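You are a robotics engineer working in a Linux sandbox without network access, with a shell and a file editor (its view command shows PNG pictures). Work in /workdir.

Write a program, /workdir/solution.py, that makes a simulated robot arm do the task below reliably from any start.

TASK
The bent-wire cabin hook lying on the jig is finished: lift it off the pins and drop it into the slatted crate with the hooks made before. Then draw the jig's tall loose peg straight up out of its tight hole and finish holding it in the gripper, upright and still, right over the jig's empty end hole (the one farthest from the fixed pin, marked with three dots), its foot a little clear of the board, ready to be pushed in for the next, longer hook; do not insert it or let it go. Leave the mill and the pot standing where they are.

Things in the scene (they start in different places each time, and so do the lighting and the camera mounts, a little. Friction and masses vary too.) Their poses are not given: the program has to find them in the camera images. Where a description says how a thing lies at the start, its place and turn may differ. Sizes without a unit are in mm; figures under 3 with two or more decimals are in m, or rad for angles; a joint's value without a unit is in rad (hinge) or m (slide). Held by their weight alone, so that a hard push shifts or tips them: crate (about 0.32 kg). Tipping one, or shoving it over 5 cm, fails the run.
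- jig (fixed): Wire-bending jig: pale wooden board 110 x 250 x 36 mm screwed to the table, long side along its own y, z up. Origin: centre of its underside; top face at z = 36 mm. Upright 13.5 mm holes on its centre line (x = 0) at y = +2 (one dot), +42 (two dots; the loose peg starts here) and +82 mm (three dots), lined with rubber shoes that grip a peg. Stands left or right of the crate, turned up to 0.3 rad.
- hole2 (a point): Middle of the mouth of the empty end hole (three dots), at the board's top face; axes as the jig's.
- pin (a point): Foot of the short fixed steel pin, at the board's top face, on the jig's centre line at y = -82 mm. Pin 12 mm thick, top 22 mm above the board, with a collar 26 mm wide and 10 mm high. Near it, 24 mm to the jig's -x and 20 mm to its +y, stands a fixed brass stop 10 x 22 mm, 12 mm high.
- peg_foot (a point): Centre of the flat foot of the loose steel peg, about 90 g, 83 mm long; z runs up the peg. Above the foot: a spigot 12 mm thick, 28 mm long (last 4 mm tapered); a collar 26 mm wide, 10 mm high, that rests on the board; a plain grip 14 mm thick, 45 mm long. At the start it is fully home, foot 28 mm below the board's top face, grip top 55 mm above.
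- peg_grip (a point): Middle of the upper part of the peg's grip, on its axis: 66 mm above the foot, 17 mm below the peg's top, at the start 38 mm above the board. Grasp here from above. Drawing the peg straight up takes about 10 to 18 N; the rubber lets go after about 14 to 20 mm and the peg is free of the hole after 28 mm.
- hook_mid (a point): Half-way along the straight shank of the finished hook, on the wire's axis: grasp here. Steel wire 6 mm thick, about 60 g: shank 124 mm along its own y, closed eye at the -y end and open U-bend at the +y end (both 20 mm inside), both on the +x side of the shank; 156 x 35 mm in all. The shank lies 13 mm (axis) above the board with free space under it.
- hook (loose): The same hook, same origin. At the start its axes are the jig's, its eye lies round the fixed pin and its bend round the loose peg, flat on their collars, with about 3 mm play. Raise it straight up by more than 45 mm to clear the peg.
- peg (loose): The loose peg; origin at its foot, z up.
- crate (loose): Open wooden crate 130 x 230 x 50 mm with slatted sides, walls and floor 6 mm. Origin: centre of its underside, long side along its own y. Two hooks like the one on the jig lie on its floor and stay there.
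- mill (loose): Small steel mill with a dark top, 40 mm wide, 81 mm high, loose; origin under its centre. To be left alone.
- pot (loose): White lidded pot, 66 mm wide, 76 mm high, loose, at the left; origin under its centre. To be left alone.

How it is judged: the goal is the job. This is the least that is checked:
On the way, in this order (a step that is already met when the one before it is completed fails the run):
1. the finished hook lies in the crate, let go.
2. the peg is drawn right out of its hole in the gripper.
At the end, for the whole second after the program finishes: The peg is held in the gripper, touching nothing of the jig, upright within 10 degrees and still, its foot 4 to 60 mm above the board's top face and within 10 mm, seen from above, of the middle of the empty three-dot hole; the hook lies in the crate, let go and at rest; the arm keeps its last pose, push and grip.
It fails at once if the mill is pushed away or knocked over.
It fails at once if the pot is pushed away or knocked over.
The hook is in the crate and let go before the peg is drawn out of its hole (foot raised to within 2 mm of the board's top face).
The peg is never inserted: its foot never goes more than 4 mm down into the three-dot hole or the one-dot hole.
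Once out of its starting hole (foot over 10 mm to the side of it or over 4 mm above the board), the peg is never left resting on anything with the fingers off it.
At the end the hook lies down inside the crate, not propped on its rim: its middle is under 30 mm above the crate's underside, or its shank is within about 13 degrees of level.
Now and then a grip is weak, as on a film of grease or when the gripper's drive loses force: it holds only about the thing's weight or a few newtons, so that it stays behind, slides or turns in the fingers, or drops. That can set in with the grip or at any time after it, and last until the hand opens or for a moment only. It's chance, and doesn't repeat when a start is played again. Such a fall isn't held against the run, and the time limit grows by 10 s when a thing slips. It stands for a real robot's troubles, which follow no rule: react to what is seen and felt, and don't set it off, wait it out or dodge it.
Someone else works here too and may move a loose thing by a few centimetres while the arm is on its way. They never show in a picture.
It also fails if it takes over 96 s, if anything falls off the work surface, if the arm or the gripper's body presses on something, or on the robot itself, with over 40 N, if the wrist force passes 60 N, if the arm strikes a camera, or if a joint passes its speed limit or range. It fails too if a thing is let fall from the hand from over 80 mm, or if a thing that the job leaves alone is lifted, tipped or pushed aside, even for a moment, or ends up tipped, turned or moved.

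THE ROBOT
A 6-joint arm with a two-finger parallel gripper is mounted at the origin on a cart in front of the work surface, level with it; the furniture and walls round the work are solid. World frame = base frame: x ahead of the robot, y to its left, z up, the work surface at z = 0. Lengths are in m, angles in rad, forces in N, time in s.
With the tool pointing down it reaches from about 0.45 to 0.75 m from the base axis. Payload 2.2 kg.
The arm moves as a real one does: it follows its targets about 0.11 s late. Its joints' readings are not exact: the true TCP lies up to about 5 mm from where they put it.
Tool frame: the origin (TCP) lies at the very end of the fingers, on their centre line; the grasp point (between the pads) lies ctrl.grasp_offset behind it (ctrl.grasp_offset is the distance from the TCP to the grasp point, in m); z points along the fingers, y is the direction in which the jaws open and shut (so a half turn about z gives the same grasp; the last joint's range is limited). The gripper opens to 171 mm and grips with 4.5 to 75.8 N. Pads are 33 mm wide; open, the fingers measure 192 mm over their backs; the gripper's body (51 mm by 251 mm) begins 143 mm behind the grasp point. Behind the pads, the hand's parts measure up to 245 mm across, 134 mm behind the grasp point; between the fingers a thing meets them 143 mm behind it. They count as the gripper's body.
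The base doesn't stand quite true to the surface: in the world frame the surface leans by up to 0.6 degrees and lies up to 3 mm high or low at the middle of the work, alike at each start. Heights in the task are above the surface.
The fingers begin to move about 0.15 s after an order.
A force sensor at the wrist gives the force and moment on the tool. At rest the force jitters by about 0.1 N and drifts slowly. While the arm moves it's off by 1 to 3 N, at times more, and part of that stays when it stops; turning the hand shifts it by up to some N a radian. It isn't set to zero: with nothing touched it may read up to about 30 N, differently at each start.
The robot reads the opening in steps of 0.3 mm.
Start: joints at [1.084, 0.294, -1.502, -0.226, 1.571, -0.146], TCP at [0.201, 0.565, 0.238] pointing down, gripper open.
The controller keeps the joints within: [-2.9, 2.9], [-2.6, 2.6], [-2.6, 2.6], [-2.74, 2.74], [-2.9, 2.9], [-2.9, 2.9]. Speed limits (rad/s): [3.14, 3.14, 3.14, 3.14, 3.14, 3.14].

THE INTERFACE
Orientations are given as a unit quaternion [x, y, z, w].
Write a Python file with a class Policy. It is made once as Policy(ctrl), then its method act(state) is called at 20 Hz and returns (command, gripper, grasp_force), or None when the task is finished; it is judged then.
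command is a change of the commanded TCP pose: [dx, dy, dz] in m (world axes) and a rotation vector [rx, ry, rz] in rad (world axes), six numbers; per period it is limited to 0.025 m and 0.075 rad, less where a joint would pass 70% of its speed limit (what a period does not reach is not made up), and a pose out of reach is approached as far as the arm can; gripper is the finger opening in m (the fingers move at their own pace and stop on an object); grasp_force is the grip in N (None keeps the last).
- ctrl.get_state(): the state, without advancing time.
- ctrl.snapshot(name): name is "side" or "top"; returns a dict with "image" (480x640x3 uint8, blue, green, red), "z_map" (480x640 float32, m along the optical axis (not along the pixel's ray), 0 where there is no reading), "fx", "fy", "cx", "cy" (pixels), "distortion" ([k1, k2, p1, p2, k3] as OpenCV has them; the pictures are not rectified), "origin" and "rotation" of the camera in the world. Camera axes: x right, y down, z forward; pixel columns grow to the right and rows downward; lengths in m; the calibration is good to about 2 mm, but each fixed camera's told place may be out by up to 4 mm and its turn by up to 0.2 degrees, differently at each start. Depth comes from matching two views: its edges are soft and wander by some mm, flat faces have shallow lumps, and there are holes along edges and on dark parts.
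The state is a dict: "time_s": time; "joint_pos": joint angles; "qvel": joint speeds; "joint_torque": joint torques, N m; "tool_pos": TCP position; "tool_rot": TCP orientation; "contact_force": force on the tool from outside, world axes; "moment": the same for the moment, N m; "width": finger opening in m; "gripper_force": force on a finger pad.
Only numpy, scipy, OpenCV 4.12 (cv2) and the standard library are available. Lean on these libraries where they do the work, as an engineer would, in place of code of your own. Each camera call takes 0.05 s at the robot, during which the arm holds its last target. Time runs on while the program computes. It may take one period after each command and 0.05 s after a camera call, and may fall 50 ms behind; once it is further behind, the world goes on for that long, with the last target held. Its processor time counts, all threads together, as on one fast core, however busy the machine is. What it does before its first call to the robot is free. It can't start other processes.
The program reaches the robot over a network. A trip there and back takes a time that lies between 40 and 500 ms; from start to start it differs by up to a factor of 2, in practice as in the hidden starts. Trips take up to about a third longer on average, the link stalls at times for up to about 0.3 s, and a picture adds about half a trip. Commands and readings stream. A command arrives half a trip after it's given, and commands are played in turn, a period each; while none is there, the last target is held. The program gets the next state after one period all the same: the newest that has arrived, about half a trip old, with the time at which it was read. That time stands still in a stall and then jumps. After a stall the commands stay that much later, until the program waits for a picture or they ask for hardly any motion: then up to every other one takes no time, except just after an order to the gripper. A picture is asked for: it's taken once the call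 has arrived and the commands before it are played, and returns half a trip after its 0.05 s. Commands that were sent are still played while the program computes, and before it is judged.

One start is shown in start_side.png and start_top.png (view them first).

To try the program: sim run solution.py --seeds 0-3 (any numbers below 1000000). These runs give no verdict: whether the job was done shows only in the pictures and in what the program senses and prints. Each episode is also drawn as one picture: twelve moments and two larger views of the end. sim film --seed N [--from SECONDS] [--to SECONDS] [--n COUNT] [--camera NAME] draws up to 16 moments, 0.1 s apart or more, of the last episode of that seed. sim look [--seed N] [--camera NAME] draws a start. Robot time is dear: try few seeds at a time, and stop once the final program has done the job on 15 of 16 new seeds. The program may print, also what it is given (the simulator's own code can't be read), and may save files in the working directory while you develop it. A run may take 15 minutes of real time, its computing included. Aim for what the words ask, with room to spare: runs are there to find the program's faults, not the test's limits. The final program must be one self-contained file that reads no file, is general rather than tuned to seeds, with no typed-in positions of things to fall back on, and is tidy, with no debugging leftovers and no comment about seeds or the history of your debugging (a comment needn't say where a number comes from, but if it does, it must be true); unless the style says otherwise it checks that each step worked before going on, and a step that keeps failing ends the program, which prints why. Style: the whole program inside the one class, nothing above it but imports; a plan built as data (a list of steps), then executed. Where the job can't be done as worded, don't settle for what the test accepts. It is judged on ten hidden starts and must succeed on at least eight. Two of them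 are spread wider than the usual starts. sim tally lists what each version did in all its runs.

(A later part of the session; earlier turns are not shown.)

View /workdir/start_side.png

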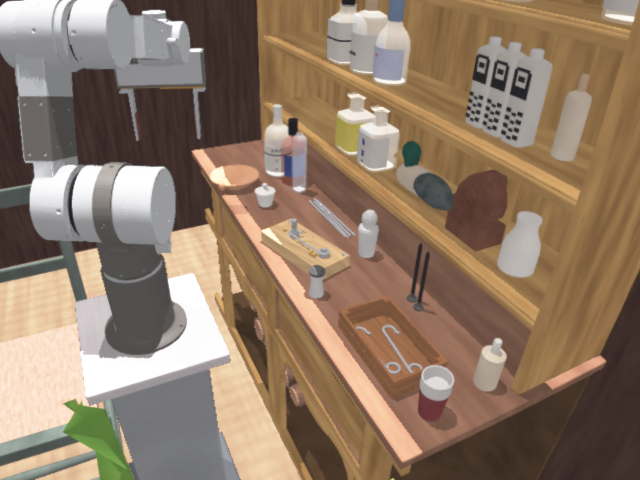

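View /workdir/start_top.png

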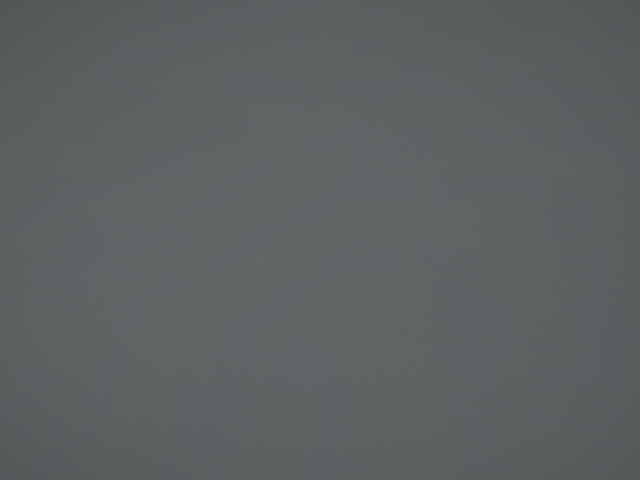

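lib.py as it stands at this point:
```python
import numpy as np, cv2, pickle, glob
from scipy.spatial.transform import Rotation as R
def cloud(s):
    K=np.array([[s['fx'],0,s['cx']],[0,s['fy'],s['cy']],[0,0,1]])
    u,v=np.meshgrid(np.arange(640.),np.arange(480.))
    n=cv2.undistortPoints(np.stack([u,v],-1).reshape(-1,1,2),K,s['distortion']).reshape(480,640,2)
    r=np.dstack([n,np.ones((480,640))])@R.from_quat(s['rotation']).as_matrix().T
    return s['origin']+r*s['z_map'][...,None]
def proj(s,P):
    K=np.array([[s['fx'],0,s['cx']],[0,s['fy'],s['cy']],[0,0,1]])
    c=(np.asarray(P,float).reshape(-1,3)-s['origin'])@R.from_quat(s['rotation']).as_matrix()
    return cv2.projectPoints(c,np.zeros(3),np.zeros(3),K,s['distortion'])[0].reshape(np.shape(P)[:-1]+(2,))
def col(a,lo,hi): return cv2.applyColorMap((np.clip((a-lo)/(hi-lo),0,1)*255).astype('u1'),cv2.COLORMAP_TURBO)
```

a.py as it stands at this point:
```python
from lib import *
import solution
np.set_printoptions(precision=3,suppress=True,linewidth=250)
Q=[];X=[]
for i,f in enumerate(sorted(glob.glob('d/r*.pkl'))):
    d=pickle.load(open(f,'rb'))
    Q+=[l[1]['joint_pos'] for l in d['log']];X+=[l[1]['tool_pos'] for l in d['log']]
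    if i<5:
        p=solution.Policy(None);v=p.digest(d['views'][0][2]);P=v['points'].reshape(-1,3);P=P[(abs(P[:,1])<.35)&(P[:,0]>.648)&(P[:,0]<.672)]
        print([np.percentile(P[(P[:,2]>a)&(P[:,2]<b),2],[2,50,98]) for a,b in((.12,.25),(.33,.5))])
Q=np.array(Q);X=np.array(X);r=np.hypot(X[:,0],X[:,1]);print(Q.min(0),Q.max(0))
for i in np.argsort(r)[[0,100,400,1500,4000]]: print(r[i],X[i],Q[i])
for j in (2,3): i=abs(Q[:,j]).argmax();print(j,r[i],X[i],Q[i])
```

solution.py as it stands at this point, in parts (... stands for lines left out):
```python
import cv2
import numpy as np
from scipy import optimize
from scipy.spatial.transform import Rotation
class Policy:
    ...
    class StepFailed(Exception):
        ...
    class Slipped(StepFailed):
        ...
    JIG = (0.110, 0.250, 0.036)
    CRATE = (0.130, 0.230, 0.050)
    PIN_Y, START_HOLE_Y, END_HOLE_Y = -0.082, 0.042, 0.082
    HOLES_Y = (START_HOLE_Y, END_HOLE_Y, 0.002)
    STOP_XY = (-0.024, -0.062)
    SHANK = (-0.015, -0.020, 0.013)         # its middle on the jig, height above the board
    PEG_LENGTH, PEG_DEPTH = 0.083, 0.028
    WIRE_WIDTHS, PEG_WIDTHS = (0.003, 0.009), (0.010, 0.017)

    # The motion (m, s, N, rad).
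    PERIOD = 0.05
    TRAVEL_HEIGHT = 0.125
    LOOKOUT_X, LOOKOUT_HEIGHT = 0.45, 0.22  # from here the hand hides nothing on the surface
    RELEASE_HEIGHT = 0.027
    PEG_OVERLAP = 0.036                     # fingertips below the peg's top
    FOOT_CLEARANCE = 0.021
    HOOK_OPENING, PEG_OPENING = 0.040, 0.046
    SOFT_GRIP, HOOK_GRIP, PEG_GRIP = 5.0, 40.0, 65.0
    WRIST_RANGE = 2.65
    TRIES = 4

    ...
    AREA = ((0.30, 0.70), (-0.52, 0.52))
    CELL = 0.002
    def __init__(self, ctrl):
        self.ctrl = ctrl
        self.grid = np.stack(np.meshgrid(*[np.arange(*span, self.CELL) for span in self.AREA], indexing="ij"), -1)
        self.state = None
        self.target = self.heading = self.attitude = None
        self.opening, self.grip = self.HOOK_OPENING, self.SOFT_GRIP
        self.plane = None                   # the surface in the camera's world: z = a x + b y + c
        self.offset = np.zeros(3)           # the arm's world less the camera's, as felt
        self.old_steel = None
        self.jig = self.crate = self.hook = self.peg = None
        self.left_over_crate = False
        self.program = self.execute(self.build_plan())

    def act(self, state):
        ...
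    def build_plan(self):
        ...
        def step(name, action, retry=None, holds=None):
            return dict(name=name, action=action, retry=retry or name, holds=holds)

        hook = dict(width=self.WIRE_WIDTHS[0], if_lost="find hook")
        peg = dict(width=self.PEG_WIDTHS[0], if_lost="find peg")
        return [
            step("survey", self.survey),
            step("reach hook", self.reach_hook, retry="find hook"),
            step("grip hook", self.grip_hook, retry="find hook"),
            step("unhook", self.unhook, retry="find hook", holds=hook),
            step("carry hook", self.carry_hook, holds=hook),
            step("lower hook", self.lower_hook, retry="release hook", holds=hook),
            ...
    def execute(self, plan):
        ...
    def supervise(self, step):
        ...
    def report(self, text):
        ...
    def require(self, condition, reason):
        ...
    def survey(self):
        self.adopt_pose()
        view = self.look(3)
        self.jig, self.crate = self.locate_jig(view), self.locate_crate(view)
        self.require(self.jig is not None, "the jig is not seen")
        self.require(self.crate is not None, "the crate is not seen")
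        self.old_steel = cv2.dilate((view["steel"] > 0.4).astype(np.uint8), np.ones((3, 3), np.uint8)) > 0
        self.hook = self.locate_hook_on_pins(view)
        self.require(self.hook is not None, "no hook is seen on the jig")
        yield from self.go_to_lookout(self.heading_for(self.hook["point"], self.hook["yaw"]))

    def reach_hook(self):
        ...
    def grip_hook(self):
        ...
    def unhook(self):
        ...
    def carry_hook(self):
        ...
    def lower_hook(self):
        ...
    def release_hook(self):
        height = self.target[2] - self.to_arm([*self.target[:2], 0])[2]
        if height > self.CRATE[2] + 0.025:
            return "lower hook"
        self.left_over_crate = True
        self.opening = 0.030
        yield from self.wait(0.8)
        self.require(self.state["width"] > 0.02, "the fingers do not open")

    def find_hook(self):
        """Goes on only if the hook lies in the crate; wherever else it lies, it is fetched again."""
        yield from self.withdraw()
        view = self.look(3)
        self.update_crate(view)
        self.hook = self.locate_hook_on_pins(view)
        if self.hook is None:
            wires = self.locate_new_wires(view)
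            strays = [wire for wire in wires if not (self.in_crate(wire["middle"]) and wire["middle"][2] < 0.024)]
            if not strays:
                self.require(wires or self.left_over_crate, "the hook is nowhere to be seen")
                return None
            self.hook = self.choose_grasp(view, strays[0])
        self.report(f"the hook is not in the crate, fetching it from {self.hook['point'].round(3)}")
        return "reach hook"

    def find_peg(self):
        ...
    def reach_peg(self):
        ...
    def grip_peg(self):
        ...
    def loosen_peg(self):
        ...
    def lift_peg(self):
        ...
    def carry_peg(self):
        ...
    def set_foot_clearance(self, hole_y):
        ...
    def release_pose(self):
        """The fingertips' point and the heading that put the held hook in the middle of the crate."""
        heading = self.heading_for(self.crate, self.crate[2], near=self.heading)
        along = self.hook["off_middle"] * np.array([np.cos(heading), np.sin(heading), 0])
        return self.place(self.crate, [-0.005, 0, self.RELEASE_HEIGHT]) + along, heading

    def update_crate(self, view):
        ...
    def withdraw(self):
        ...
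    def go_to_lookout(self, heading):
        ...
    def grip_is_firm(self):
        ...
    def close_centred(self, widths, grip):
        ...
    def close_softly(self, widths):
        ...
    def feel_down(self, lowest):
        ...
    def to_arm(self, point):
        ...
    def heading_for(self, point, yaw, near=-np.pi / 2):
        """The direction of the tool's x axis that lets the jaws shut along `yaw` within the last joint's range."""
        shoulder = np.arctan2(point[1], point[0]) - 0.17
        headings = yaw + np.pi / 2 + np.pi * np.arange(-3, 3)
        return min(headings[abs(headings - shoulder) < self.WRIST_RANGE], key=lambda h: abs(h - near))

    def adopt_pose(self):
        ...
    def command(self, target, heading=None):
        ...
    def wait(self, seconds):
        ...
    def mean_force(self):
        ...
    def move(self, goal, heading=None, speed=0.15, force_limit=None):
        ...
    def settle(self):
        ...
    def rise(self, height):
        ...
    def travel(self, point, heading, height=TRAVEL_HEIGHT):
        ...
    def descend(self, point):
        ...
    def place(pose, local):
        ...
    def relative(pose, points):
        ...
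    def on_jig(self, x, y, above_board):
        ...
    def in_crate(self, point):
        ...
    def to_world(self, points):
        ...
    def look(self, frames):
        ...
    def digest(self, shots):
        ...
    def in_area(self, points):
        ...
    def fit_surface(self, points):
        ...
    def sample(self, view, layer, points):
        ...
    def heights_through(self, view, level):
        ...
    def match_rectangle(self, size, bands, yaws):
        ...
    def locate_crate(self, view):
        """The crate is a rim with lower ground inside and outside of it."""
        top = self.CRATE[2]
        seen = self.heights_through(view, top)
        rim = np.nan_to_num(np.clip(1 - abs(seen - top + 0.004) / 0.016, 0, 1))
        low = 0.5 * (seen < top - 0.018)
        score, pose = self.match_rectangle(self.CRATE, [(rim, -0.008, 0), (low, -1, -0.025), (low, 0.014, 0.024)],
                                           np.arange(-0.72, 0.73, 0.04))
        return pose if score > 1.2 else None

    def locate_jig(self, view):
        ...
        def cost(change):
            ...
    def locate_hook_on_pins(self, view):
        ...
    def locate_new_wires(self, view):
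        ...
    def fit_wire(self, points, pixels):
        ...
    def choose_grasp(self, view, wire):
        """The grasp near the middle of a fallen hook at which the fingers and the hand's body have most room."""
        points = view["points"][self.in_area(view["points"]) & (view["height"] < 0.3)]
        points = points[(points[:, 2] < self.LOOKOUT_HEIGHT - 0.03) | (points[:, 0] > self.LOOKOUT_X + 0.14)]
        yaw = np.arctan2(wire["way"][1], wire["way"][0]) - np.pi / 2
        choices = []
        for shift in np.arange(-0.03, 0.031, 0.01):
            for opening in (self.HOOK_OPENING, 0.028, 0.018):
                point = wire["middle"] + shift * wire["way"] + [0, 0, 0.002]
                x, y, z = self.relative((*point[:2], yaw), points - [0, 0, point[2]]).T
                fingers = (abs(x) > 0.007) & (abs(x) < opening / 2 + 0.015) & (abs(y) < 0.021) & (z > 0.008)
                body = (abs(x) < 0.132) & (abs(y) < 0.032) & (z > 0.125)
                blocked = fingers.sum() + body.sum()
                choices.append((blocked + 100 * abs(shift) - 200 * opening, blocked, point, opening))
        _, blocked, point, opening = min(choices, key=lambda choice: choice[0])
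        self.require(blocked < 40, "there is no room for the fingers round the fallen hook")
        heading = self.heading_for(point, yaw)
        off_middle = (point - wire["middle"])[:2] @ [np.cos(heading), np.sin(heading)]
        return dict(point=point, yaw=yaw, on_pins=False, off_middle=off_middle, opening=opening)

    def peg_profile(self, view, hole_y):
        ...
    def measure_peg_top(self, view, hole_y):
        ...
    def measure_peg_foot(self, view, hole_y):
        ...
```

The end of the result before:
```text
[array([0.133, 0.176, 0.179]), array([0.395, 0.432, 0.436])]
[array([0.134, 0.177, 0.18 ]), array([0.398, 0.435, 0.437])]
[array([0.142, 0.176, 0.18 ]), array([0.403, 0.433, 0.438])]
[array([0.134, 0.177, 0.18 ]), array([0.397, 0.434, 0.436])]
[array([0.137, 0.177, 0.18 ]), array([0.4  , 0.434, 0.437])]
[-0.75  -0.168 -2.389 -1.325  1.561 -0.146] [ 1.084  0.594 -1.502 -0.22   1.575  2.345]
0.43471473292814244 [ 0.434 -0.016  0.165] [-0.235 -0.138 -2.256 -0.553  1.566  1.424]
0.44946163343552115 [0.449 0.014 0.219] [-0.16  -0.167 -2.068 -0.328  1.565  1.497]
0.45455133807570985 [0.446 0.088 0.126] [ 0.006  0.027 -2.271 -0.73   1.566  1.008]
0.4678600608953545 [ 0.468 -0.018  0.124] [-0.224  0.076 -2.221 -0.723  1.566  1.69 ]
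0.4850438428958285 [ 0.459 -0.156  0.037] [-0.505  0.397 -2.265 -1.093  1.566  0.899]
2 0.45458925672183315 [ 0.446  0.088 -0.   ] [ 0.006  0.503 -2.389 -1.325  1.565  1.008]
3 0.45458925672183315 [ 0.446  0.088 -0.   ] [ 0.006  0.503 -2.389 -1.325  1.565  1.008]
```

```bash
cd /workdir; cat > ed.py <<'E'
s=open('solution.py').read()
def rep(a,b):
    global s
    assert s.count(a)==1,a
    s=s.replace(a,b)
rep('''    RELEASE_HEIGHT = 0.027
''','''    RELEASE_HEIGHTS = (0.027, 0.050)        # the lowest at which the hand's body is clear is taken
    BODY = (0.140, 0.038, 0.133)            # its half sizes and its height over the fingertips, with a margin
''')
rep("self.old_steel = None\n","self.old_steel = self.furniture = None\n")
rep('''        self.hook = self.locate_hook_on_pins(view)
        self.require(self.hook is not None''','''        self.furniture = view["points"][self.in_area(view["points"]) & (abs(view["height"] - 0.17) < 0.06)]
        self.hook = self.locate_hook_on_pins(view)
        self.require(self.hook is not None''')
rep('''        return self.place(self.crate, [-0.005, 0, self.RELEASE_HEIGHT]) + along, heading
''','''        point = self.place(self.crate, [-0.005, 0, 0]) + along
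        point[2] = np.clip(self.lowest_for_body(point, self.crate[2]), *self.RELEASE_HEIGHTS)
        return point, heading

    def lowest_for_body(self, point, yaw):
        """The lowest height of the fingertips at which the hand's body clears the shelf and the tall things."""
        local = self.relative((*point[:2], yaw), self.furniture)
        under = local[np.all(abs(local[:, :2]) < self.BODY[:2], axis=1), 2]
        return np.percentile(under, 95) - self.BODY[2] if len(under) > 15 else -np.inf
''')
rep('''        points = view["points"][self.in_area(view["points"]) & (view["height"] < 0.3)]
        points = points[(points[:, 2] < self.LOOKOUT_HEIGHT - 0.03) | (points[:, 0] > self.LOOKOUT_X + 0.14)]
''','''        points = view["points"][self.in_area(view["points"]) & (view["height"] < 0.14)]
''')
rep('''                body = (abs(x) < 0.132) & (abs(y) < 0.032) & (z > 0.125)
                blocked = fingers.sum() + body.sum()
''','''                blocked = fingers.sum() if point[2] > self.lowest_for_body(point, yaw) else np.inf
''')
rep("no room for the fingers round","no room for the hand round")
open('solution.py','w').write(s)
E
python3 ed.py; cat > a.py <<'E'
from lib import *
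import solution
np.set_printoptions(precision=3,suppress=True,linewidth=250)
def ridge(p,v):
    x,y,h=p.SHANK
    a,b=np.meshgrid(x + np.arange(-9, 10) * 0.002, y + np.arange(-14, 14) * 0.002, indexing="ij")
    s=p.sample(v,v['height'],p.on_jig(a,b,h));r=[]
    for half in np.split(s,2,axis=1):
        q=np.nanmedian(half,axis=1);r.append(q[6:13].max()-(q[:4].min()+q[-4:].min())/2)
    return round(min(r)*1000,1)
for f in sorted(glob.glob('d/r*.pkl')):
    d=pickle.load(open(f,'rb'));p=solution.Policy(None);sc=[];m=p.match_rectangle
    def mm(*a): r=m(*a);sc.append(round(r[0],2));return r
    p.match_rectangle=mm
    v=p.digest(d['views'][0][2]);p.jig=p.locate_jig(v);p.crate=p.locate_crate(v);p.old_steel=cv2.dilate((v["steel"] > 0.4).astype(np.uint8), np.ones((3, 3), np.uint8)) > 0
    p.furniture = v["points"][p.in_area(v["points"]) & (abs(v["height"] - 0.17) < 0.06)]
    r=[ridge(p,v)];g=[]
    for t,_,sh in d['views'][1:]:
        v=p.digest(sh)
        if t=='find hook':
            r.append(ridge(p,v));g+=[(c:=p.choose_grasp(v,w))['point'].round(3).tolist()+[c['opening']] for w in p.locate_new_wires(v) if not p.in_crate(w['middle'])]
        if t=='lower hook': p.locate_crate(v)
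    p.heading=-1.57;p.hook=dict(off_middle=0);z=[p.release_pose()[0][2]];p.crate[0]=.53;z.append(p.release_pose()[0][2])
    print(f[-8:-4],[float(x) for x in r],sc,np.array(z),g)
E
python3 a.py
```

```text
2466 [10.0, 1.100000023841858] [1.41, 1.81, 1.6] [0.027 0.045] []
1708 [8.0, 0.10000000149011612] [1.41, 1.85, 1.57] [0.027 0.046] []
2736 [10.300000190734863, 0.20000000298023224] [1.38, 1.7, 1.45] [0.027 0.047] []
2648 [11.300000190734863, 0.699999988079071] [1.41, 1.49, 1.37] [0.027 0.047] []
2086 [9.100000381469727, 0.4000000059604645] [1.33, 1.84, 1.5] [0.027 0.046] []
1336 [10.300000190734863, 0.20000000298023224] [1.44, 1.77, 1.69] [0.027 0.05 ] []
1755 [10.199999809265137, 0.10000000149011612] [1.42, 1.78, 1.61] [0.027 0.046] []
2456 [7.699999809265137, 0.30000001192092896] [1.38, 1.82, 1.58] [0.027 0.044] []
2544 [7.599999904632568, 0.0] [1.39, 1.82, 1.58] [0.027 0.046] []
2888 [8.800000190734863, 0.4000000059604645] [1.39, 1.72, 1.47] [0.027 0.045] []
1522 [10.100000381469727, -0.30000001192092896] [1.4, 1.55, 1.38] [0.027 0.046] []
2109 [11.199999809265137, 0.800000011920929, 0.6000000238418579] [1.43, 1.68, 1.53] [0.027 0.046] []
2172 [11.300000190734863, 0.8999999761581421] [1.43, 1.73, 1.65] [0.027 0.044] []
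2390 [11.300000190734863, 0.0] [1.43, 1.77, 1.49] [0.027 0.044] []
1446 [8.100000381469727, 0.4000000059604645] [1.35, 1.83, 1.59] [0.027 0.046] []
1956 [10.800000190734863, 2.299999952316284, 1.7000000476837158] [1.3, 1.84, 1.57] [0.027 0.044] []
2648 [11.300000190734863, 0.4000000059604645, 0.10000000149011612] [1.41, 1.49, 1.3] [0.027 0.047] [[0.452, 0.15, 0.023, 0.04]]
2736 [10.300000190734863, 0.30000001192092896, 0.4000000059604645] [1.38, 1.7, 1.44] [0.027 0.047] [[0.484, -0.181, 0.036, 0.04]]
1708 [8.0, 0.4000000059604645, -0.20000000298023224] [1.41, 1.85, 1.54] [0.027 0.046] [[0.471, 0.001, 0.038, 0.04]]
2466 [10.0, 9.399999618530273, 0.800000011920929] [1.41, 1.81, 1.61] [0.027 0.045] [[0.45, 0.235, 0.048, 0.04]]
2456 [7.699999809265137, 0.699999988079071] [1.38, 1.82] [0.027 0.044] []
2086 [9.100000381469727, 0.699999988079071] [1.33, 1.84, 1.52] [0.027 0.046] []
1755 [10.199999809265137, -0.10000000149011612, 0.20000000298023224] [1.42, 1.78, 1.58] [0.027 0.046] [[0.5, -0.064, 0.041, 0.04]]
1336 [10.300000190734863, 1.0, -0.10000000149011612] [1.44, 1.77, 1.65] [0.027 0.05 ] [[0.44, 0.088, 0.005, 0.04]]
```

```bash
cd /workdir; cat > a.py <<'E'
from lib import *
import solution
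np.set_printoptions(precision=3,suppress=True,linewidth=250)
for f in sorted(glob.glob('d/r*.pkl'))[:17]:
    if f[-8:-4] not in('2648','1522','2736','2888','2390','2086','1336'): continue
    d=pickle.load(open(f,'rb'));p=solution.Policy(None);p.plane=d['plane']
    v=p.digest([x for x in d['views'] if x[0]=='lower hook'][0][2]);top=.05
    seen=p.heights_through(v,top);out=[]
    for rim,low in ((np.nan_to_num(np.clip(1-abs(seen-top+.004)/.016,0,1)),.5*(seen<top-.018)),
                    (np.interp(np.nan_to_num(seen,nan=.03),[.02,.04,.058,.066],[0,1,1,0]),.5*(seen<top-.018))):
        b=lambda m:[(rim*m,-.008,0),(low,-1,-.025),(low,.014,.024)]
        s,q=p.match_rectangle(p.CRATE,b(1),np.arange(-.72,.73,.04))
        s2,q2=p.match_rectangle(p.CRATE,b((abs(p.relative(q,np.dstack([p.grid,seen*0]).reshape(-1,3)*[1,1,0] if 0 else np.c_[p.grid.reshape(-1,2),np.zeros(seen.size)])[:,:2])>[.08,.13]).any(1).reshape(seen.shape)),np.arange(-.72,.73,.12))
        out+=[round(s,2),q,round(s2,2)]
    print(f[-8:-4],out)
E
python3 a.py
```

```text
2736 [1.45, array([ 0.43 ,  0.296, -0.24 ]), 0.99, 1.74, array([ 0.428,  0.292, -0.2  ]), 1.12]
2648 [1.37, array([ 0.456,  0.284, -0.28 ]), 0.98, 1.69, array([ 0.456,  0.282, -0.28 ]), 1.13]
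2086 [1.5, array([ 0.484, -0.128, -0.08 ]), 0.93, 1.71, array([ 0.482, -0.132, -0.08 ]), 1.0]
1336 [1.69, array([0.432, 0.24 , 0.28 ]), 0.97, 1.9, array([0.432, 0.24 , 0.28 ]), 1.15]
2888 [1.47, array([ 0.45, -0.3 , -0.24]), 0.97, 1.65, array([ 0.45, -0.3 , -0.24]), 1.09]
1522 [1.38, array([ 0.478,  0.136, -0.32 ]), 0.96, 1.66, array([ 0.478,  0.134, -0.32 ]), 1.13]
2390 [1.49, array([0.474, 0.13 , 0.2  ]), 0.98, 1.73, array([0.472, 0.13 , 0.2  ]), 1.14]
2648 [1.3, array([ 0.456,  0.284, -0.28 ]), 0.99, 1.64, array([ 0.456,  0.282, -0.28 ]), 1.13]
```

```bash
cd /workdir; python3 - <<'E'
s=open('solution.py').read()
a="rim = np.nan_to_num(np.clip(1 - abs(seen - top + 0.004) / 0.016, 0, 1))"
assert a in s
s=s.replace(a,"rim = np.interp(np.nan_to_num(seen - top, nan=-0.02), [-0.030, -0.010, 0.008, 0.016], [0, 1, 1, 0])")
s=s.replace("score > 1.2 else","score > 1.3 else")
s=s.replace('''"""The crate is a rim with lower ground inside and outside of it."""''','''"""The crate is a rim, which the soft depth shows a little low, with lower ground inside and outside."""''')
s=s.replace('''        shoulder = np.arctan2(point[1], point[0]) - 0.17
''','''        shoulder = np.arctan2(point[1], point[0]) - 0.17     # the wrist is set off to the side of the arm
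''')
open('solution.py','w').write(s)
E
sed -n 1,330p solution.py; awk 'length>120' solution.py
```

```bash
cd /workdir; sim run solution.py --seeds 1000-1007 | grep -v -e printed | sed 's/peaks.*limit)://'
```

```text
import cv2
import numpy as np
from scipy import optimize
from scipy.spatial.transform import Rotation


class Policy:
    """Moves the finished hook from the jig to the crate, then draws the peg and holds it over the end hole.

    Only the side camera is used, as the top camera's view is blocked. It finds things to some mm; the
    rest is felt: the board's height with the fingertips, the middle of a grip by the sideways force.
    Points are (x, y, height above the work surface), poses on the surface are (x, y, yaw).
    """

    class StepFailed(Exception):
        """A step did not do what it should; the message says why."""

    class Slipped(StepFailed):
        """What the hand held is gone."""

    # The things (m).
    JIG = (0.110, 0.250, 0.036)
    CRATE = (0.130, 0.230, 0.050)
    PIN_Y, START_HOLE_Y, END_HOLE_Y = -0.082, 0.042, 0.082
    HOLES_Y = (START_HOLE_Y, END_HOLE_Y, 0.002)
    STOP_XY = (-0.024, -0.062)
    SHANK = (-0.015, -0.020, 0.013)         # its middle on the jig, height above the board
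    PEG_LENGTH, PEG_DEPTH = 0.083, 0.028
    WIRE_WIDTHS, PEG_WIDTHS = (0.003, 0.009), (0.010, 0.017)

    # The motion (m, s, N, rad).
    PERIOD = 0.05
    TRAVEL_HEIGHT = 0.125
    LOOKOUT_X, LOOKOUT_HEIGHT = 0.45, 0.22  # from here the hand hides nothing on the surface
    RELEASE_HEIGHTS = (0.027, 0.050)        # the lowest at which the hand's body is clear is taken
    BODY = (0.140, 0.038, 0.133)            # its half sizes and its height over the fingertips, with a margin
    PEG_OVERLAP = 0.036                     # fingertips below the peg's top
    FOOT_CLEARANCE = 0.021
    HOOK_OPENING, PEG_OPENING = 0.040, 0.046
    SOFT_GRIP, HOOK_GRIP, PEG_GRIP = 5.0, 40.0, 65.0
    WRIST_RANGE = 2.65
    TRIES = 4

    # The part of the surface that is searched, and the cell of its plan views (m).
    AREA = ((0.30, 0.70), (-0.52, 0.52))
    CELL = 0.002

    def __init__(self, ctrl):
        self.ctrl = ctrl
        self.grid = np.stack(np.meshgrid(*[np.arange(*span, self.CELL) for span in self.AREA], indexing="ij"), -1)
        self.state = None
        self.target = self.heading = self.attitude = None
        self.opening, self.grip = self.HOOK_OPENING, self.SOFT_GRIP
        self.plane = None                   # the surface in the camera's world: z = a x + b y + c
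        self.offset = np.zeros(3)           # the arm's world less the camera's, as felt
        self.old_steel = self.furniture = None
        self.jig = self.crate = self.hook = self.peg = None
        self.left_over_crate = False
        self.program = self.execute(self.build_plan())

    def act(self, state):
        self.state = state
        command = next(self.program, None)
        return None if command is None else (command, self.opening, self.grip)

    # ---------------------------------------------------------------- the plan

    def build_plan(self):
        """A step has an action, the step to go to if it fails, and perhaps a thing that must stay in the hand.

        An action that returns the name of a step goes on from there.
        """
        def step(name, action, retry=None, holds=None):
            return dict(name=name, action=action, retry=retry or name, holds=holds)

        hook = dict(width=self.WIRE_WIDTHS[0], if_lost="find hook")
        peg = dict(width=self.PEG_WIDTHS[0], if_lost="find peg")
        return [
            step("survey", self.survey),
            step("reach hook", self.reach_hook, retry="find hook"),
            step("grip hook", self.grip_hook, retry="find hook"),
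            step("unhook", self.unhook, retry="find hook", holds=hook),
            step("carry hook", self.carry_hook, holds=hook),
            step("lower hook", self.lower_hook, retry="release hook", holds=hook),
            step("release hook", self.release_hook),
            step("find hook", self.find_hook),
            step("find peg", self.find_peg),
            step("reach peg", self.reach_peg, retry="find peg"),
            step("grip peg", self.grip_peg, retry="find peg"),
            step("loosen peg", self.loosen_peg, retry="find peg", holds=peg),
            step("lift peg", self.lift_peg, holds=peg),
            step("carry peg", self.carry_peg, holds=peg),
        ]

    def execute(self, plan):
        names = [step["name"] for step in plan]
        setbacks = dict.fromkeys(names, 0)
        index = 0
        while index < len(plan):
            step = plan[index]
            if setbacks[step["name"]] >= self.TRIES:
                self.report(f"stopped, '{step['name']}' has failed {self.TRIES} times")
                return
            try:
                following = yield from self.supervise(step)
            except self.StepFailed as failure:
                self.report(f"'{step['name']}' failed: {failure}")
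                following = step["holds"]["if_lost"] if isinstance(failure, self.Slipped) else step["retry"]
            setbacks[step["name"]] += following is not None
            index = index + 1 if following is None else names.index(following)
        self.report("done, the hook is in the crate and the peg is held over the end hole")

    def supervise(self, step):
        """Runs a step's action, and breaks it off when the thing it holds is gone."""
        action = step["action"]()
        while True:
            if step["holds"] and self.state["width"] < step["holds"]["width"]:
                self.left_over_crate = self.in_crate(self.state["tool_pos"])
                raise self.Slipped("the thing has slipped out of the fingers")
            try:
                command = next(action)
            except StopIteration as end:
                return end.value
            yield command

    def report(self, text):
        print(f"{self.state['time_s']:.1f} s: {text}")

    def require(self, condition, reason):
        if not condition:
            raise self.StepFailed(reason)

    # ---------------------------------------------------------------- the steps

    def survey(self):
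        self.adopt_pose()
        view = self.look(3)
        self.jig, self.crate = self.locate_jig(view), self.locate_crate(view)
        self.require(self.jig is not None, "the jig is not seen")
        self.require(self.crate is not None, "the crate is not seen")
        self.old_steel = cv2.dilate((view["steel"] > 0.4).astype(np.uint8), np.ones((3, 3), np.uint8)) > 0
        self.furniture = view["points"][self.in_area(view["points"]) & (abs(view["height"] - 0.17) < 0.06)]
        self.hook = self.locate_hook_on_pins(view)
        self.require(self.hook is not None, "no hook is seen on the jig")
        yield from self.go_to_lookout(self.heading_for(self.hook["point"], self.hook["yaw"]))

    def reach_hook(self):
        """Straddles the shank and feels down for what lies under it."""
        point, on_pins = self.hook["point"], self.hook["on_pins"]
        self.left_over_crate = False
        self.opening = self.hook["opening"]
        yield from self.travel(point, self.heading_for(point, self.hook["yaw"]))
        yield from self.descend(point + [0, 0, 0.003 if on_pins else 0.008])
        floor = yield from self.feel_down(self.to_arm(point)[2] - (0.030 if on_pins else 0.011))
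        if on_pins:
            self.require(floor is not None, "the board is not felt")
            self.offset[2] += floor - (self.to_arm(point)[2] - self.SHANK[2])
        if floor is not None:
            yield from self.move(np.r_[self.target[:2], floor + (0.003 if on_pins else 0.0008)])
        yield from self.wait(0.7)

    def grip_hook(self):
        shift = yield from self.close_centred(self.WIRE_WIDTHS, self.HOOK_GRIP)
        if self.hook["on_pins"]:
            self.offset += shift

    def unhook(self):
        yield from self.move(self.target + [0, 0, 0.05], speed=0.05, force_limit=15.0)

    def carry_hook(self):
        yield from self.rise(self.TRAVEL_HEIGHT)
        yield from self.travel(*self.release_pose())
        self.require((yield from self.settle()), "the hand does not get over the crate")

    def lower_hook(self):
        """Looks at the crate once more, since it may have been moved, and lowers the hook below its rim."""
        self.update_crate(self.look(1))
        point, heading = self.release_pose()
        yield from self.travel(point, heading)
        yield from self.descend(point)

    def release_hook(self):
        height = self.target[2] - self.to_arm([*self.target[:2], 0])[2]
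        if height > self.CRATE[2] + 0.025:
            return "lower hook"
        self.left_over_crate = True
        self.opening = 0.030
        yield from self.wait(0.8)
        self.require(self.state["width"] > 0.02, "the fingers do not open")

    def find_hook(self):
        """Goes on only if the hook lies in the crate; wherever else it lies, it is fetched again."""
        yield from self.withdraw()
        view = self.look(3)
        self.update_crate(view)
        self.hook = self.locate_hook_on_pins(view)
        if self.hook is None:
            wires = self.locate_new_wires(view)
            strays = [wire for wire in wires if not (self.in_crate(wire["middle"]) and wire["middle"][2] < 0.024)]
            if not strays:
                self.require(wires or self.left_over_crate, "the hook is nowhere to be seen")
                return None
            self.hook = self.choose_grasp(view, strays[0])
        self.report(f"the hook is not in the crate, fetching it from {self.hook['point'].round(3)}")
        return "reach hook"

    def find_peg(self):
        yield from self.withdraw()
        view = self.look(2)
        for hole_y in self.HOLES_Y:
            top = self.measure_peg_top(view, hole_y)
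            if top is not None:
                self.peg = dict(hole_y=hole_y, top=top)
                return
        raise self.StepFailed("the peg stands in none of the holes")

    def reach_peg(self):
        point = self.on_jig(0, self.peg["hole_y"], self.peg["top"] - self.PEG_OVERLAP)
        self.opening = self.PEG_OPENING
        yield from self.travel(point, self.heading_for(point, self.jig[2]), height=point[2] + self.PEG_OVERLAP + 0.035)
        yield from self.descend(point)

    def grip_peg(self):
        self.offset += yield from self.close_centred(self.PEG_WIDTHS, self.PEG_GRIP)
        foot = self.peg["top"] - self.PEG_LENGTH
        self.peg["clear"] = self.target + [0, 0, self.FOOT_CLEARANCE - foot]

    def loosen_peg(self):
        """Pulls until the foot is just inside the hole's mouth, where the peg can still be gripped anew.

        The hand gives way sideways, so that the arm's flexing under the load does not jam the peg.
        """
        zero = yield from self.mean_force()
        start = self.state["tool_pos"][2]
        at_home = self.peg["top"] <= self.PEG_LENGTH - self.PEG_DEPTH
        pull = 0.0
        while self.target[2] < self.peg["clear"][2] - self.FOOT_CLEARANCE - 0.002:
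            force = self.state["contact_force"] - zero
            pull = max(pull, -force[2])
            self.require(np.linalg.norm(force) < 45.0, "the peg is stuck")
            self.require(pull > 5.0 or not at_home or self.state["tool_pos"][2] < start + 0.010,
                         "the fingers slide up the peg")
            self.require(self.grip_is_firm(), "the grip has gone weak")
            yield self.command(self.target + np.r_[0.0005 * force[:2], 0.012] * self.PERIOD)

    def lift_peg(self):
        yield from self.move(self.peg["clear"], speed=0.025, force_limit=45.0)
        yield from self.set_foot_clearance(self.peg["hole_y"])

    def carry_peg(self):
        way = self.on_jig(0, self.END_HOLE_Y, 0) - self.on_jig(0, self.peg["hole_y"], 0)
        yield from self.move(self.peg["clear"] + way, speed=0.05, force_limit=12.0)
        yield from self.set_foot_clearance(self.END_HOLE_Y)

    # ---------------------------------------------------------------- skills

    def set_foot_clearance(self, hole_y):
        """Looks at the held peg's foot; if it has slid in the fingers, the next try makes up for that."""
        self.require((yield from self.settle()), "the hand does not come to rest")
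        foot = self.measure_peg_foot(self.look(2), hole_y)
        yield from self.wait(0.1)
        self.require(foot is not None, "the peg is not seen under the fingers")
        if abs(foot - self.FOOT_CLEARANCE) > 0.008:
            self.peg["clear"][2] += self.FOOT_CLEARANCE - foot
            raise self.StepFailed(f"the peg's foot is {foot * 1000:.0f} mm above the board")

    def release_pose(self):
        """The fingertips' point and the heading that put the held hook in the middle of the crate."""
        heading = self.heading_for(self.crate, self.crate[2], near=self.heading)
        along = self.hook["off_middle"] * np.array([np.cos(heading), np.sin(heading), 0])
        point = self.place(self.crate, [-0.005, 0, 0]) + along
        point[2] = np.clip(self.lowest_for_body(point, self.crate[2]), *self.RELEASE_HEIGHTS)
        return point, heading

    def lowest_for_body(self, point, yaw):
        """The lowest height of the fingertips at which the hand's body clears the shelf and the tall things."""
        local = self.relative((*point[:2], yaw), self.furniture)
        under = local[np.all(abs(local[:, :2]) < self.BODY[:2], axis=1), 2]
        return np.percentile(under, 95) - self.BODY[2] if len(under) > 15 else -np.inf

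    def update_crate(self, view):
        pose = self.locate_crate(view)
        if pose is not None:
            self.crate = pose

    def withdraw(self):
        self.opening = max(self.opening, 0.030)
        if self.state["width"] < 0.02:
            yield from self.wait(0.5)
        yield from self.rise(self.TRAVEL_HEIGHT)
        yield from self.go_to_lookout(self.heading)
        yield from self.settle()

    def go_to_lookout(self, heading):
        point = [self.LOOKOUT_X, np.clip(self.target[1], -0.3, 0.3), self.LOOKOUT_HEIGHT]
        yield from self.move(self.to_arm(point), heading, speed=0.25)

    def grip_is_firm(self):
        return self.state["gripper_force"] > 0.8 * self.grip

    def close_centred(self, widths, grip):
        """Grips, and grips anew if the pads' force stays low. Returns how far the hand moved over."""
        start, opening = self.target.copy(), self.opening
        for _ in range(self.TRIES):
            yield from self.close_softly(widths)
            self.grip = grip
            for command in self.wait(1.3):
                yield command
                if self.grip_is_firm():
                    return self.target - start
            self.report(f"the grip is weak ({self.state['gripper_force']:.0f} N), gripping anew")
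            self.opening = min(opening, widths[1] + 0.012)
            yield from self.wait(0.8)
        raise self.StepFailed("the grip stays weak")

    def close_softly(self, widths):
        """Closes with little force and moves over until the thing is no longer pushed aside."""
        zero = yield from self.mean_force()
        across = np.array([np.sin(self.heading), -np.cos(self.heading), 0])
        self.grip = self.SOFT_GRIP
        while self.opening > 0:
            self.opening = max(0.0, self.opening - 0.04 * self.PERIOD)
            yield np.zeros(6)
        for _ in range(6):
            yield from self.wait(0.45)
            push = ((yield from self.mean_force()) - zero) @ across
            if abs(push) < 1.5 and self.state["width"] < widths[1]:
                break
            yield from self.move(self.target + across * np.clip(push / 3500.0, -0.003, 0.003))
        self.require(widths[0] < self.state["width"] < widths[1],
```

```text
seed 1000: ran (55.81 s, 1.49 s of it while the program computed)
   {'wrist_N': 21.84, 'joint_speed': 0.29}; upsets: ['crate was moved 30 mm at 3.8 s']
    20.9 s: the grip is weak (21 N), gripping anew
    24.4 s: the grip is weak (7 N), gripping anew
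    54.3 s: done, the hook is in the crate and the peg is held over the end hole
seed 1001: ran (47.36 s, 1.41 s of it while the program computed)
   {'wrist_N': 20.3, 'joint_speed': 0.28}; upsets: ['crate was moved 31 mm at 20.5 s']
    45.8 s: done, the hook is in the crate and the peg is held over the end hole
seed 1002: ran (58.63 s, 1.13 s of it while the program computed)
   {'wrist_N': 20.52, 'joint_speed': 0.29}
    38.0 s: 'loosen peg' failed: the grip has gone weak
    48.1 s: the grip is weak (9 N), gripping anew
    57.1 s: done, the hook is in the crate and the peg is held over the end hole
seed 1003: ran (57.05 s, 1.23 s of it while the program computed)
   {'wrist_N': 20.89, 'joint_speed': 0.28}; upsets: ['crate was moved 34 mm at 22.6 s']
    42.2 s: the grip is weak (6 N), gripping anew
    45.9 s: the grip is weak (4 N), gripping anew
    55.5 s: done, the hook is in the crate and the peg is held over the end hole
seed 1004: ran (43.45 s, 1.55 s of it while the program computed)
   {'wrist_N': 24.74, 'joint_speed': 0.29}; upsets: ['crate was moved 32 mm at 18.9 s']
    42.0 s: done, the hook is in the crate and the peg is held over the end hole
seed 1005: ran (47.89 s, 1.42 s of it while the program computed)
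   {'wrist_N': 24.64, 'joint_speed': 0.29}
    46.3 s: done, the hook is in the crate and the peg is held over the end hole
seed 1006: ran (49.43 s, 1.45 s of it while the program computed)
   {'wrist_N': 20.37, 'joint_speed': 0.29}; upsets: ['crate was moved 27 mm at 5.9 s']
    47.9 s: done, the hook is in the crate and the peg is held over the end hole
seed 1007: ran (50.14 s, 1.31 s of it while the program computed)
   {'wrist_N': 21.62, 'joint_speed': 0.29}; upsets: ['crate was moved 19 mm at 4.8 s']
    48.5 s: done, the hook is in the crate and the peg is held over the end hole
seed 1000 drawn, picture: /workdir/pics/film_48_1000.png
seed 1001 drawn, picture: /workdir/pics/film_48_1001.png
seed 1002 drawn, picture: /workdir/pics/film_48_1002.png
seed 1003 drawn, picture: /workdir/pics/film_48_1003.png
seed 1004 drawn, picture: /workdir/pics/film_48_1004.png
seed 1005 drawn, picture: /workdir/pics/film_48_1005.png
seed 1006 drawn, picture: /workdir/pics/film_48_1006.png
seed 1007 drawn, picture: /workdir/pics/film_48_1007.png
8 run
```

```bash
cd /workdir; sim run solution.py --seeds 1008-1015 | grep -v -e printed -e drawn | sed 's/peaks.*limit)://'; python3 - <<'E'
import cv2,glob,numpy as np
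o=[]
for s in range(1000,1016):
    im=cv2.imread(sorted(glob.glob('pics/film_*_%d.png'%s))[-1])[675:,600:]
    im=cv2.resize(cv2.convertScaleAbs(im[150:370,215:445],alpha=1.5),None,fx=2.3,fy=2.3,interpolation=cv2.INTER_CUBIC);cv2.putText(im,str(s),(2,18),0,.7,(0,255,0),2);o.append(im)
cv2.imwrite('a.png',np.vstack([np.hstack(o[i:i+4]) for i in range(0,16,4)]))
E
```

View /workdir/a.png

```text
seed 1008: ran (50.39 s, 1.03 s of it while the program computed)
   {'wrist_N': 24.64, 'joint_speed': 0.38}; upsets: ['crate was moved 19 mm at 4.5 s']
    48.8 s: done, the hook is in the crate and the peg is held over the end hole
seed 1009: ran (45.18 s, 1.0 s of it while the program computed)
   {'wrist_N': 26.37, 'joint_speed': 0.29}; upsets: ['crate was moved 32 mm at 19.0 s']
    43.7 s: done, the hook is in the crate and the peg is held over the end hole
seed 1010: ran (50.45 s, 1.02 s of it while the program computed)
   {'wrist_N': 22.98, 'joint_speed': 0.3}
    39.8 s: the grip is weak (4 N), gripping anew
    49.0 s: done, the hook is in the crate and the peg is held over the end hole
seed 1011: ran (45.12 s, 1.12 s of it while the program computed)
   {'wrist_N': 24.68, 'joint_speed': 0.3}; upsets: ['crate was moved 32 mm at 5.2 s']
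    43.7 s: done, the hook is in the crate and the peg is held over the end hole
seed 1012: ran (51.64 s, 1.23 s of it while the program computed)
   {'wrist_N': 31.31, 'joint_speed': 0.28}
    50.1 s: done, the hook is in the crate and the peg is held over the end hole
seed 1013: ran (46.12 s, 1.23 s of it while the program computed)
   {'wrist_N': 28.9, 'joint_speed': 0.29}; upsets: ['crate was moved 30 mm at 20.8 s']
    44.6 s: done, the hook is in the crate and the peg is held over the end hole
seed 1014: ran (48.49 s, 1.05 s of it while the program computed)
   {'wrist_N': 21.93, 'joint_speed': 0.28}
    37.4 s: the grip is weak (4 N), gripping anew
    47.0 s: done, the hook is in the crate and the peg is held over the end hole
seed 1015: ran (48.75 s, 1.33 s of it while the program computed)
   {'wrist_N': 22.63, 'joint_speed': 0.29}; upsets: ['crate was moved 29 mm at 4.4 s']
    47.3 s: done, the hook is in the crate and the peg is held over the end hole
8 run
```

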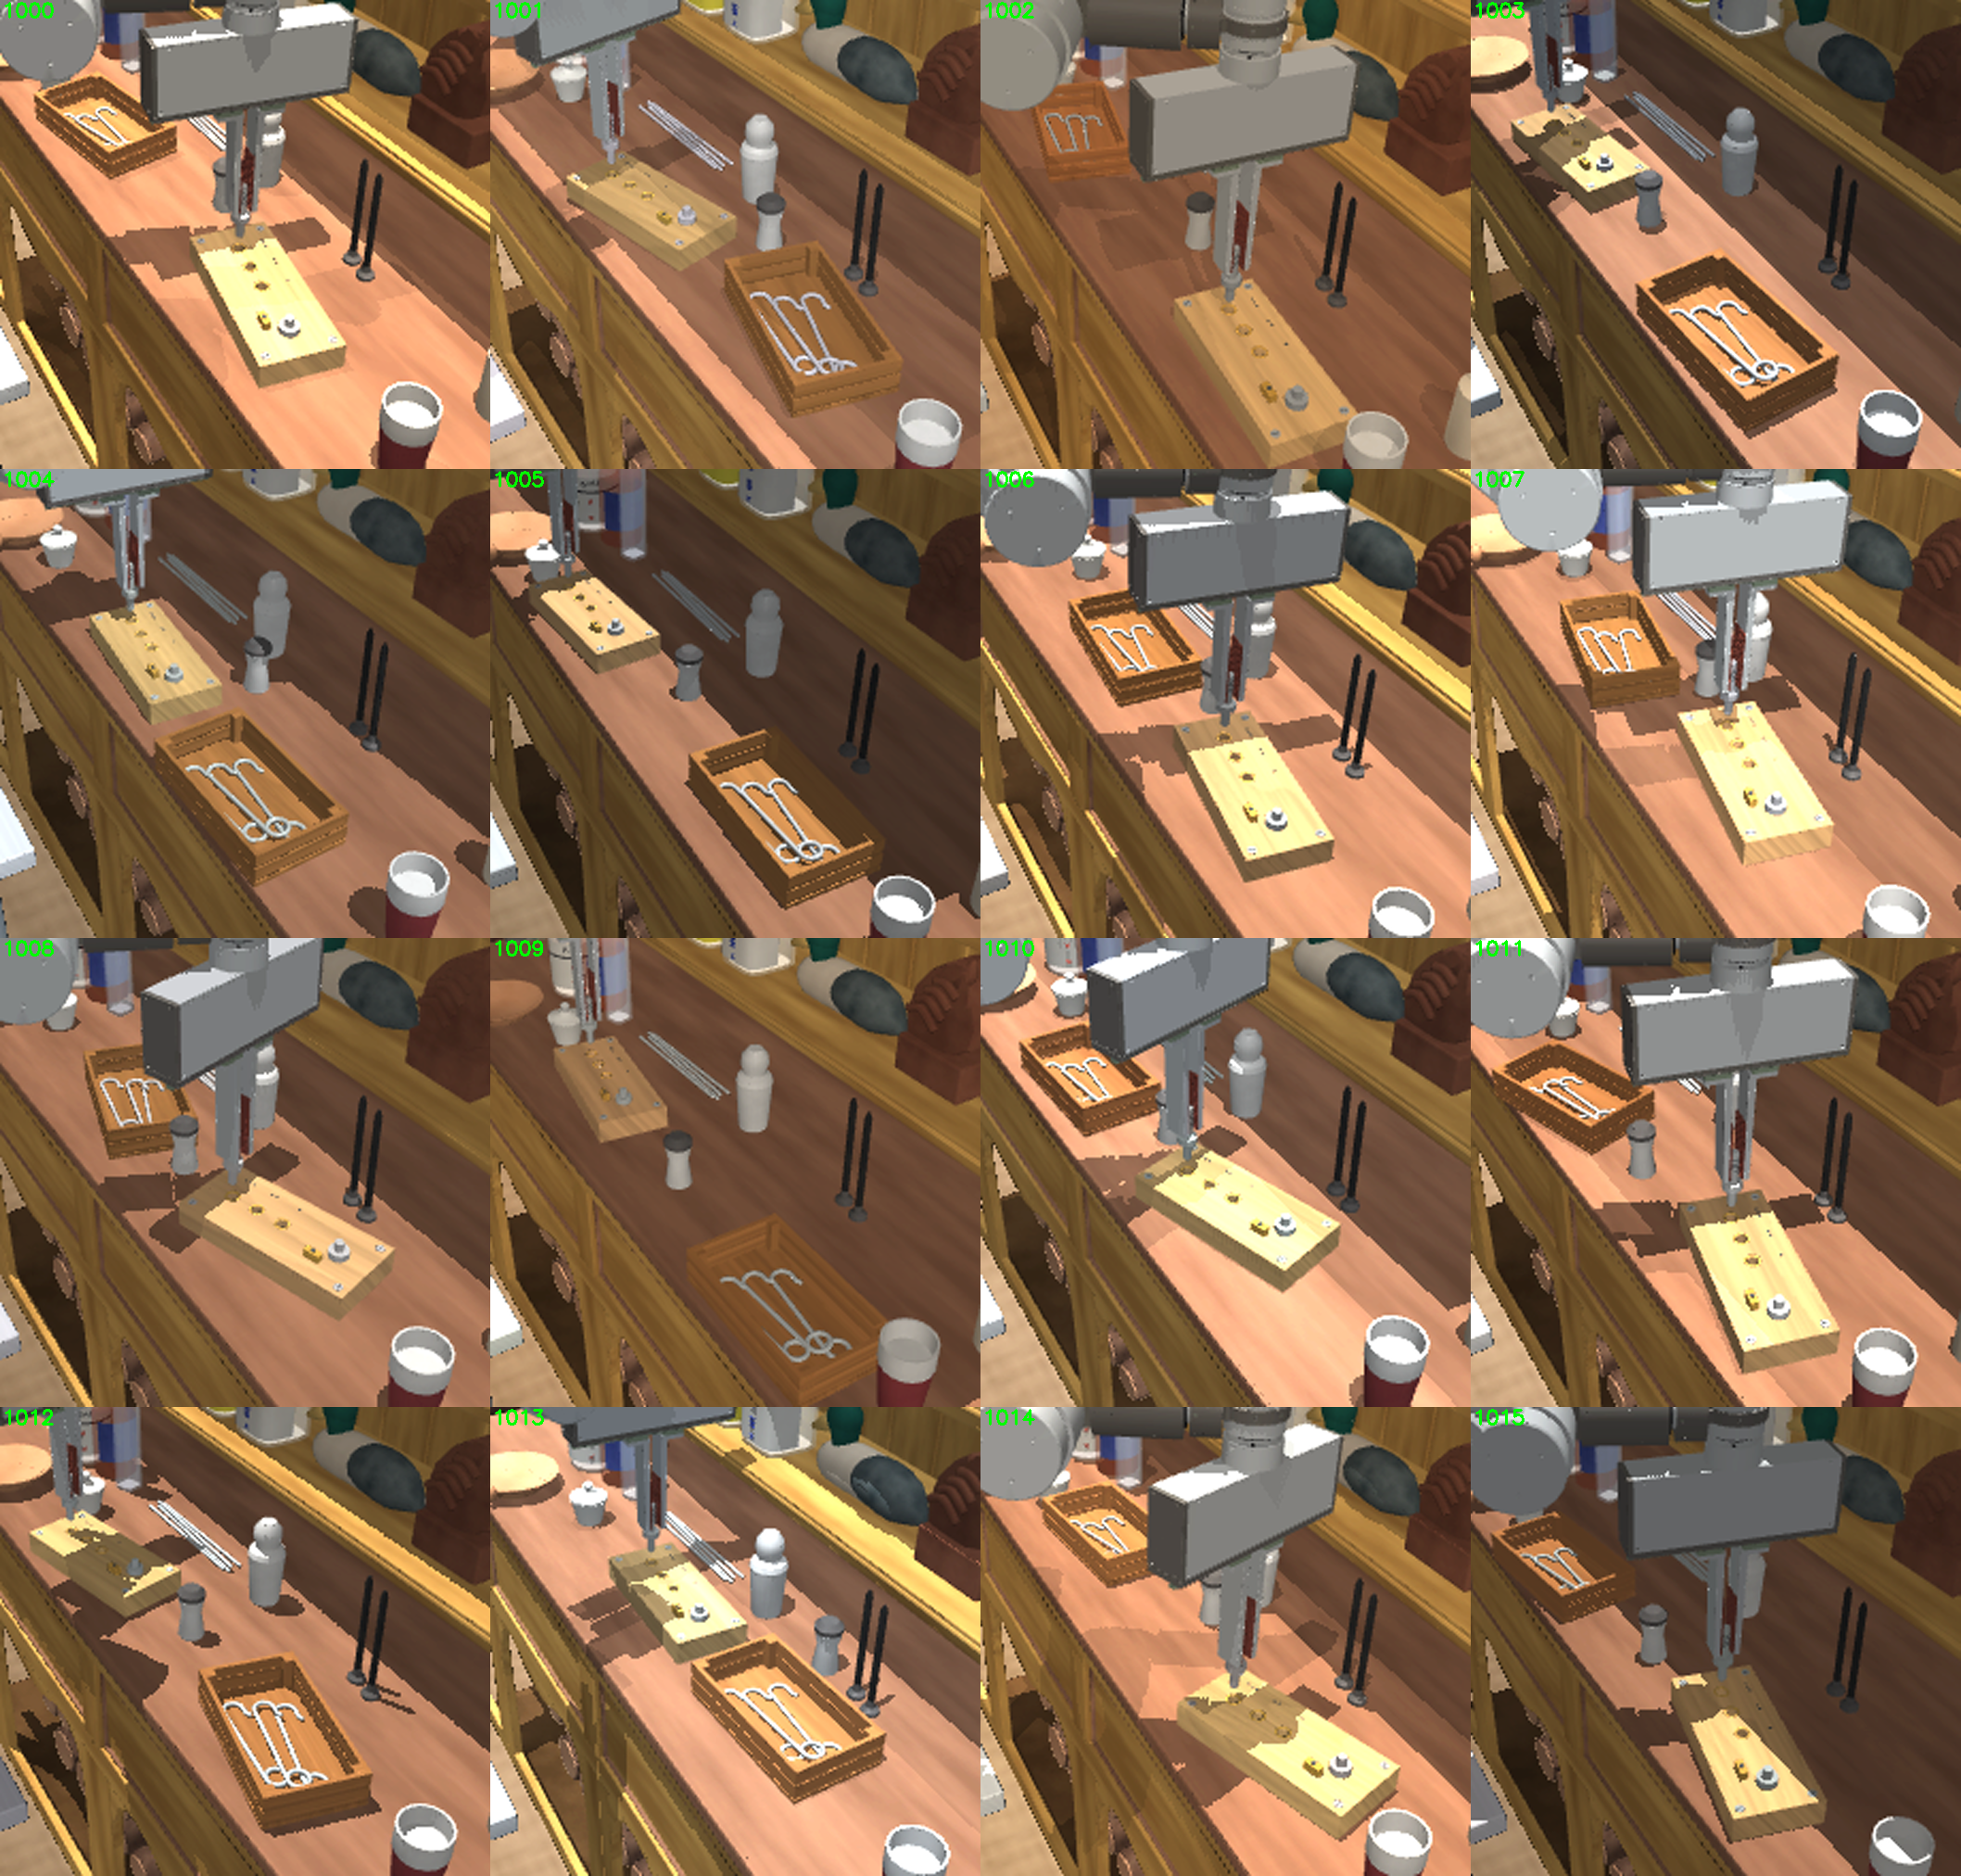

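```bash
cd /workdir; sim tally solution.py; rm -rf d dev.py devf.py devtail.py faulttail.py exp.py per.py probe.py ed.py a.py pl.py fv.py ends.py lib.py a.png b.png __pycache__; ls
```

```text
version 1, probe.py: 2 runs, on seeds 0-1; peak wrist force 0 N, highest fall 0 mm, largest shift of a thing to be left alone 0 mm
version 2, probe.py: 12 runs, on seeds 0-11; peak wrist force 0 N, highest fall 0 mm, largest shift of a thing to be left alone 0 mm
version 3, exp.py: 2 runs, on seeds 0-1; peak wrist force 48 N, highest fall 9 mm, largest shift of a thing to be left alone 0 mm
version 4, dev.py: 16 runs, on seeds 2-17; peak wrist force 32 N, highest fall 16 mm, largest shift of a thing to be left alone 0 mm
version 5, devf.py: 8 runs, on seeds 2-9; peak wrist force 32 N, highest fall 76 mm, largest shift of a thing to be left alone 0 mm
version 6, solution.py as it stands: 16 runs, on seeds 1000-1015; peak wrist force 31 N, highest fall 16 mm, largest shift of a thing to be left alone 0 mm
pics
solution.py
start_side.png
start_top.png
```

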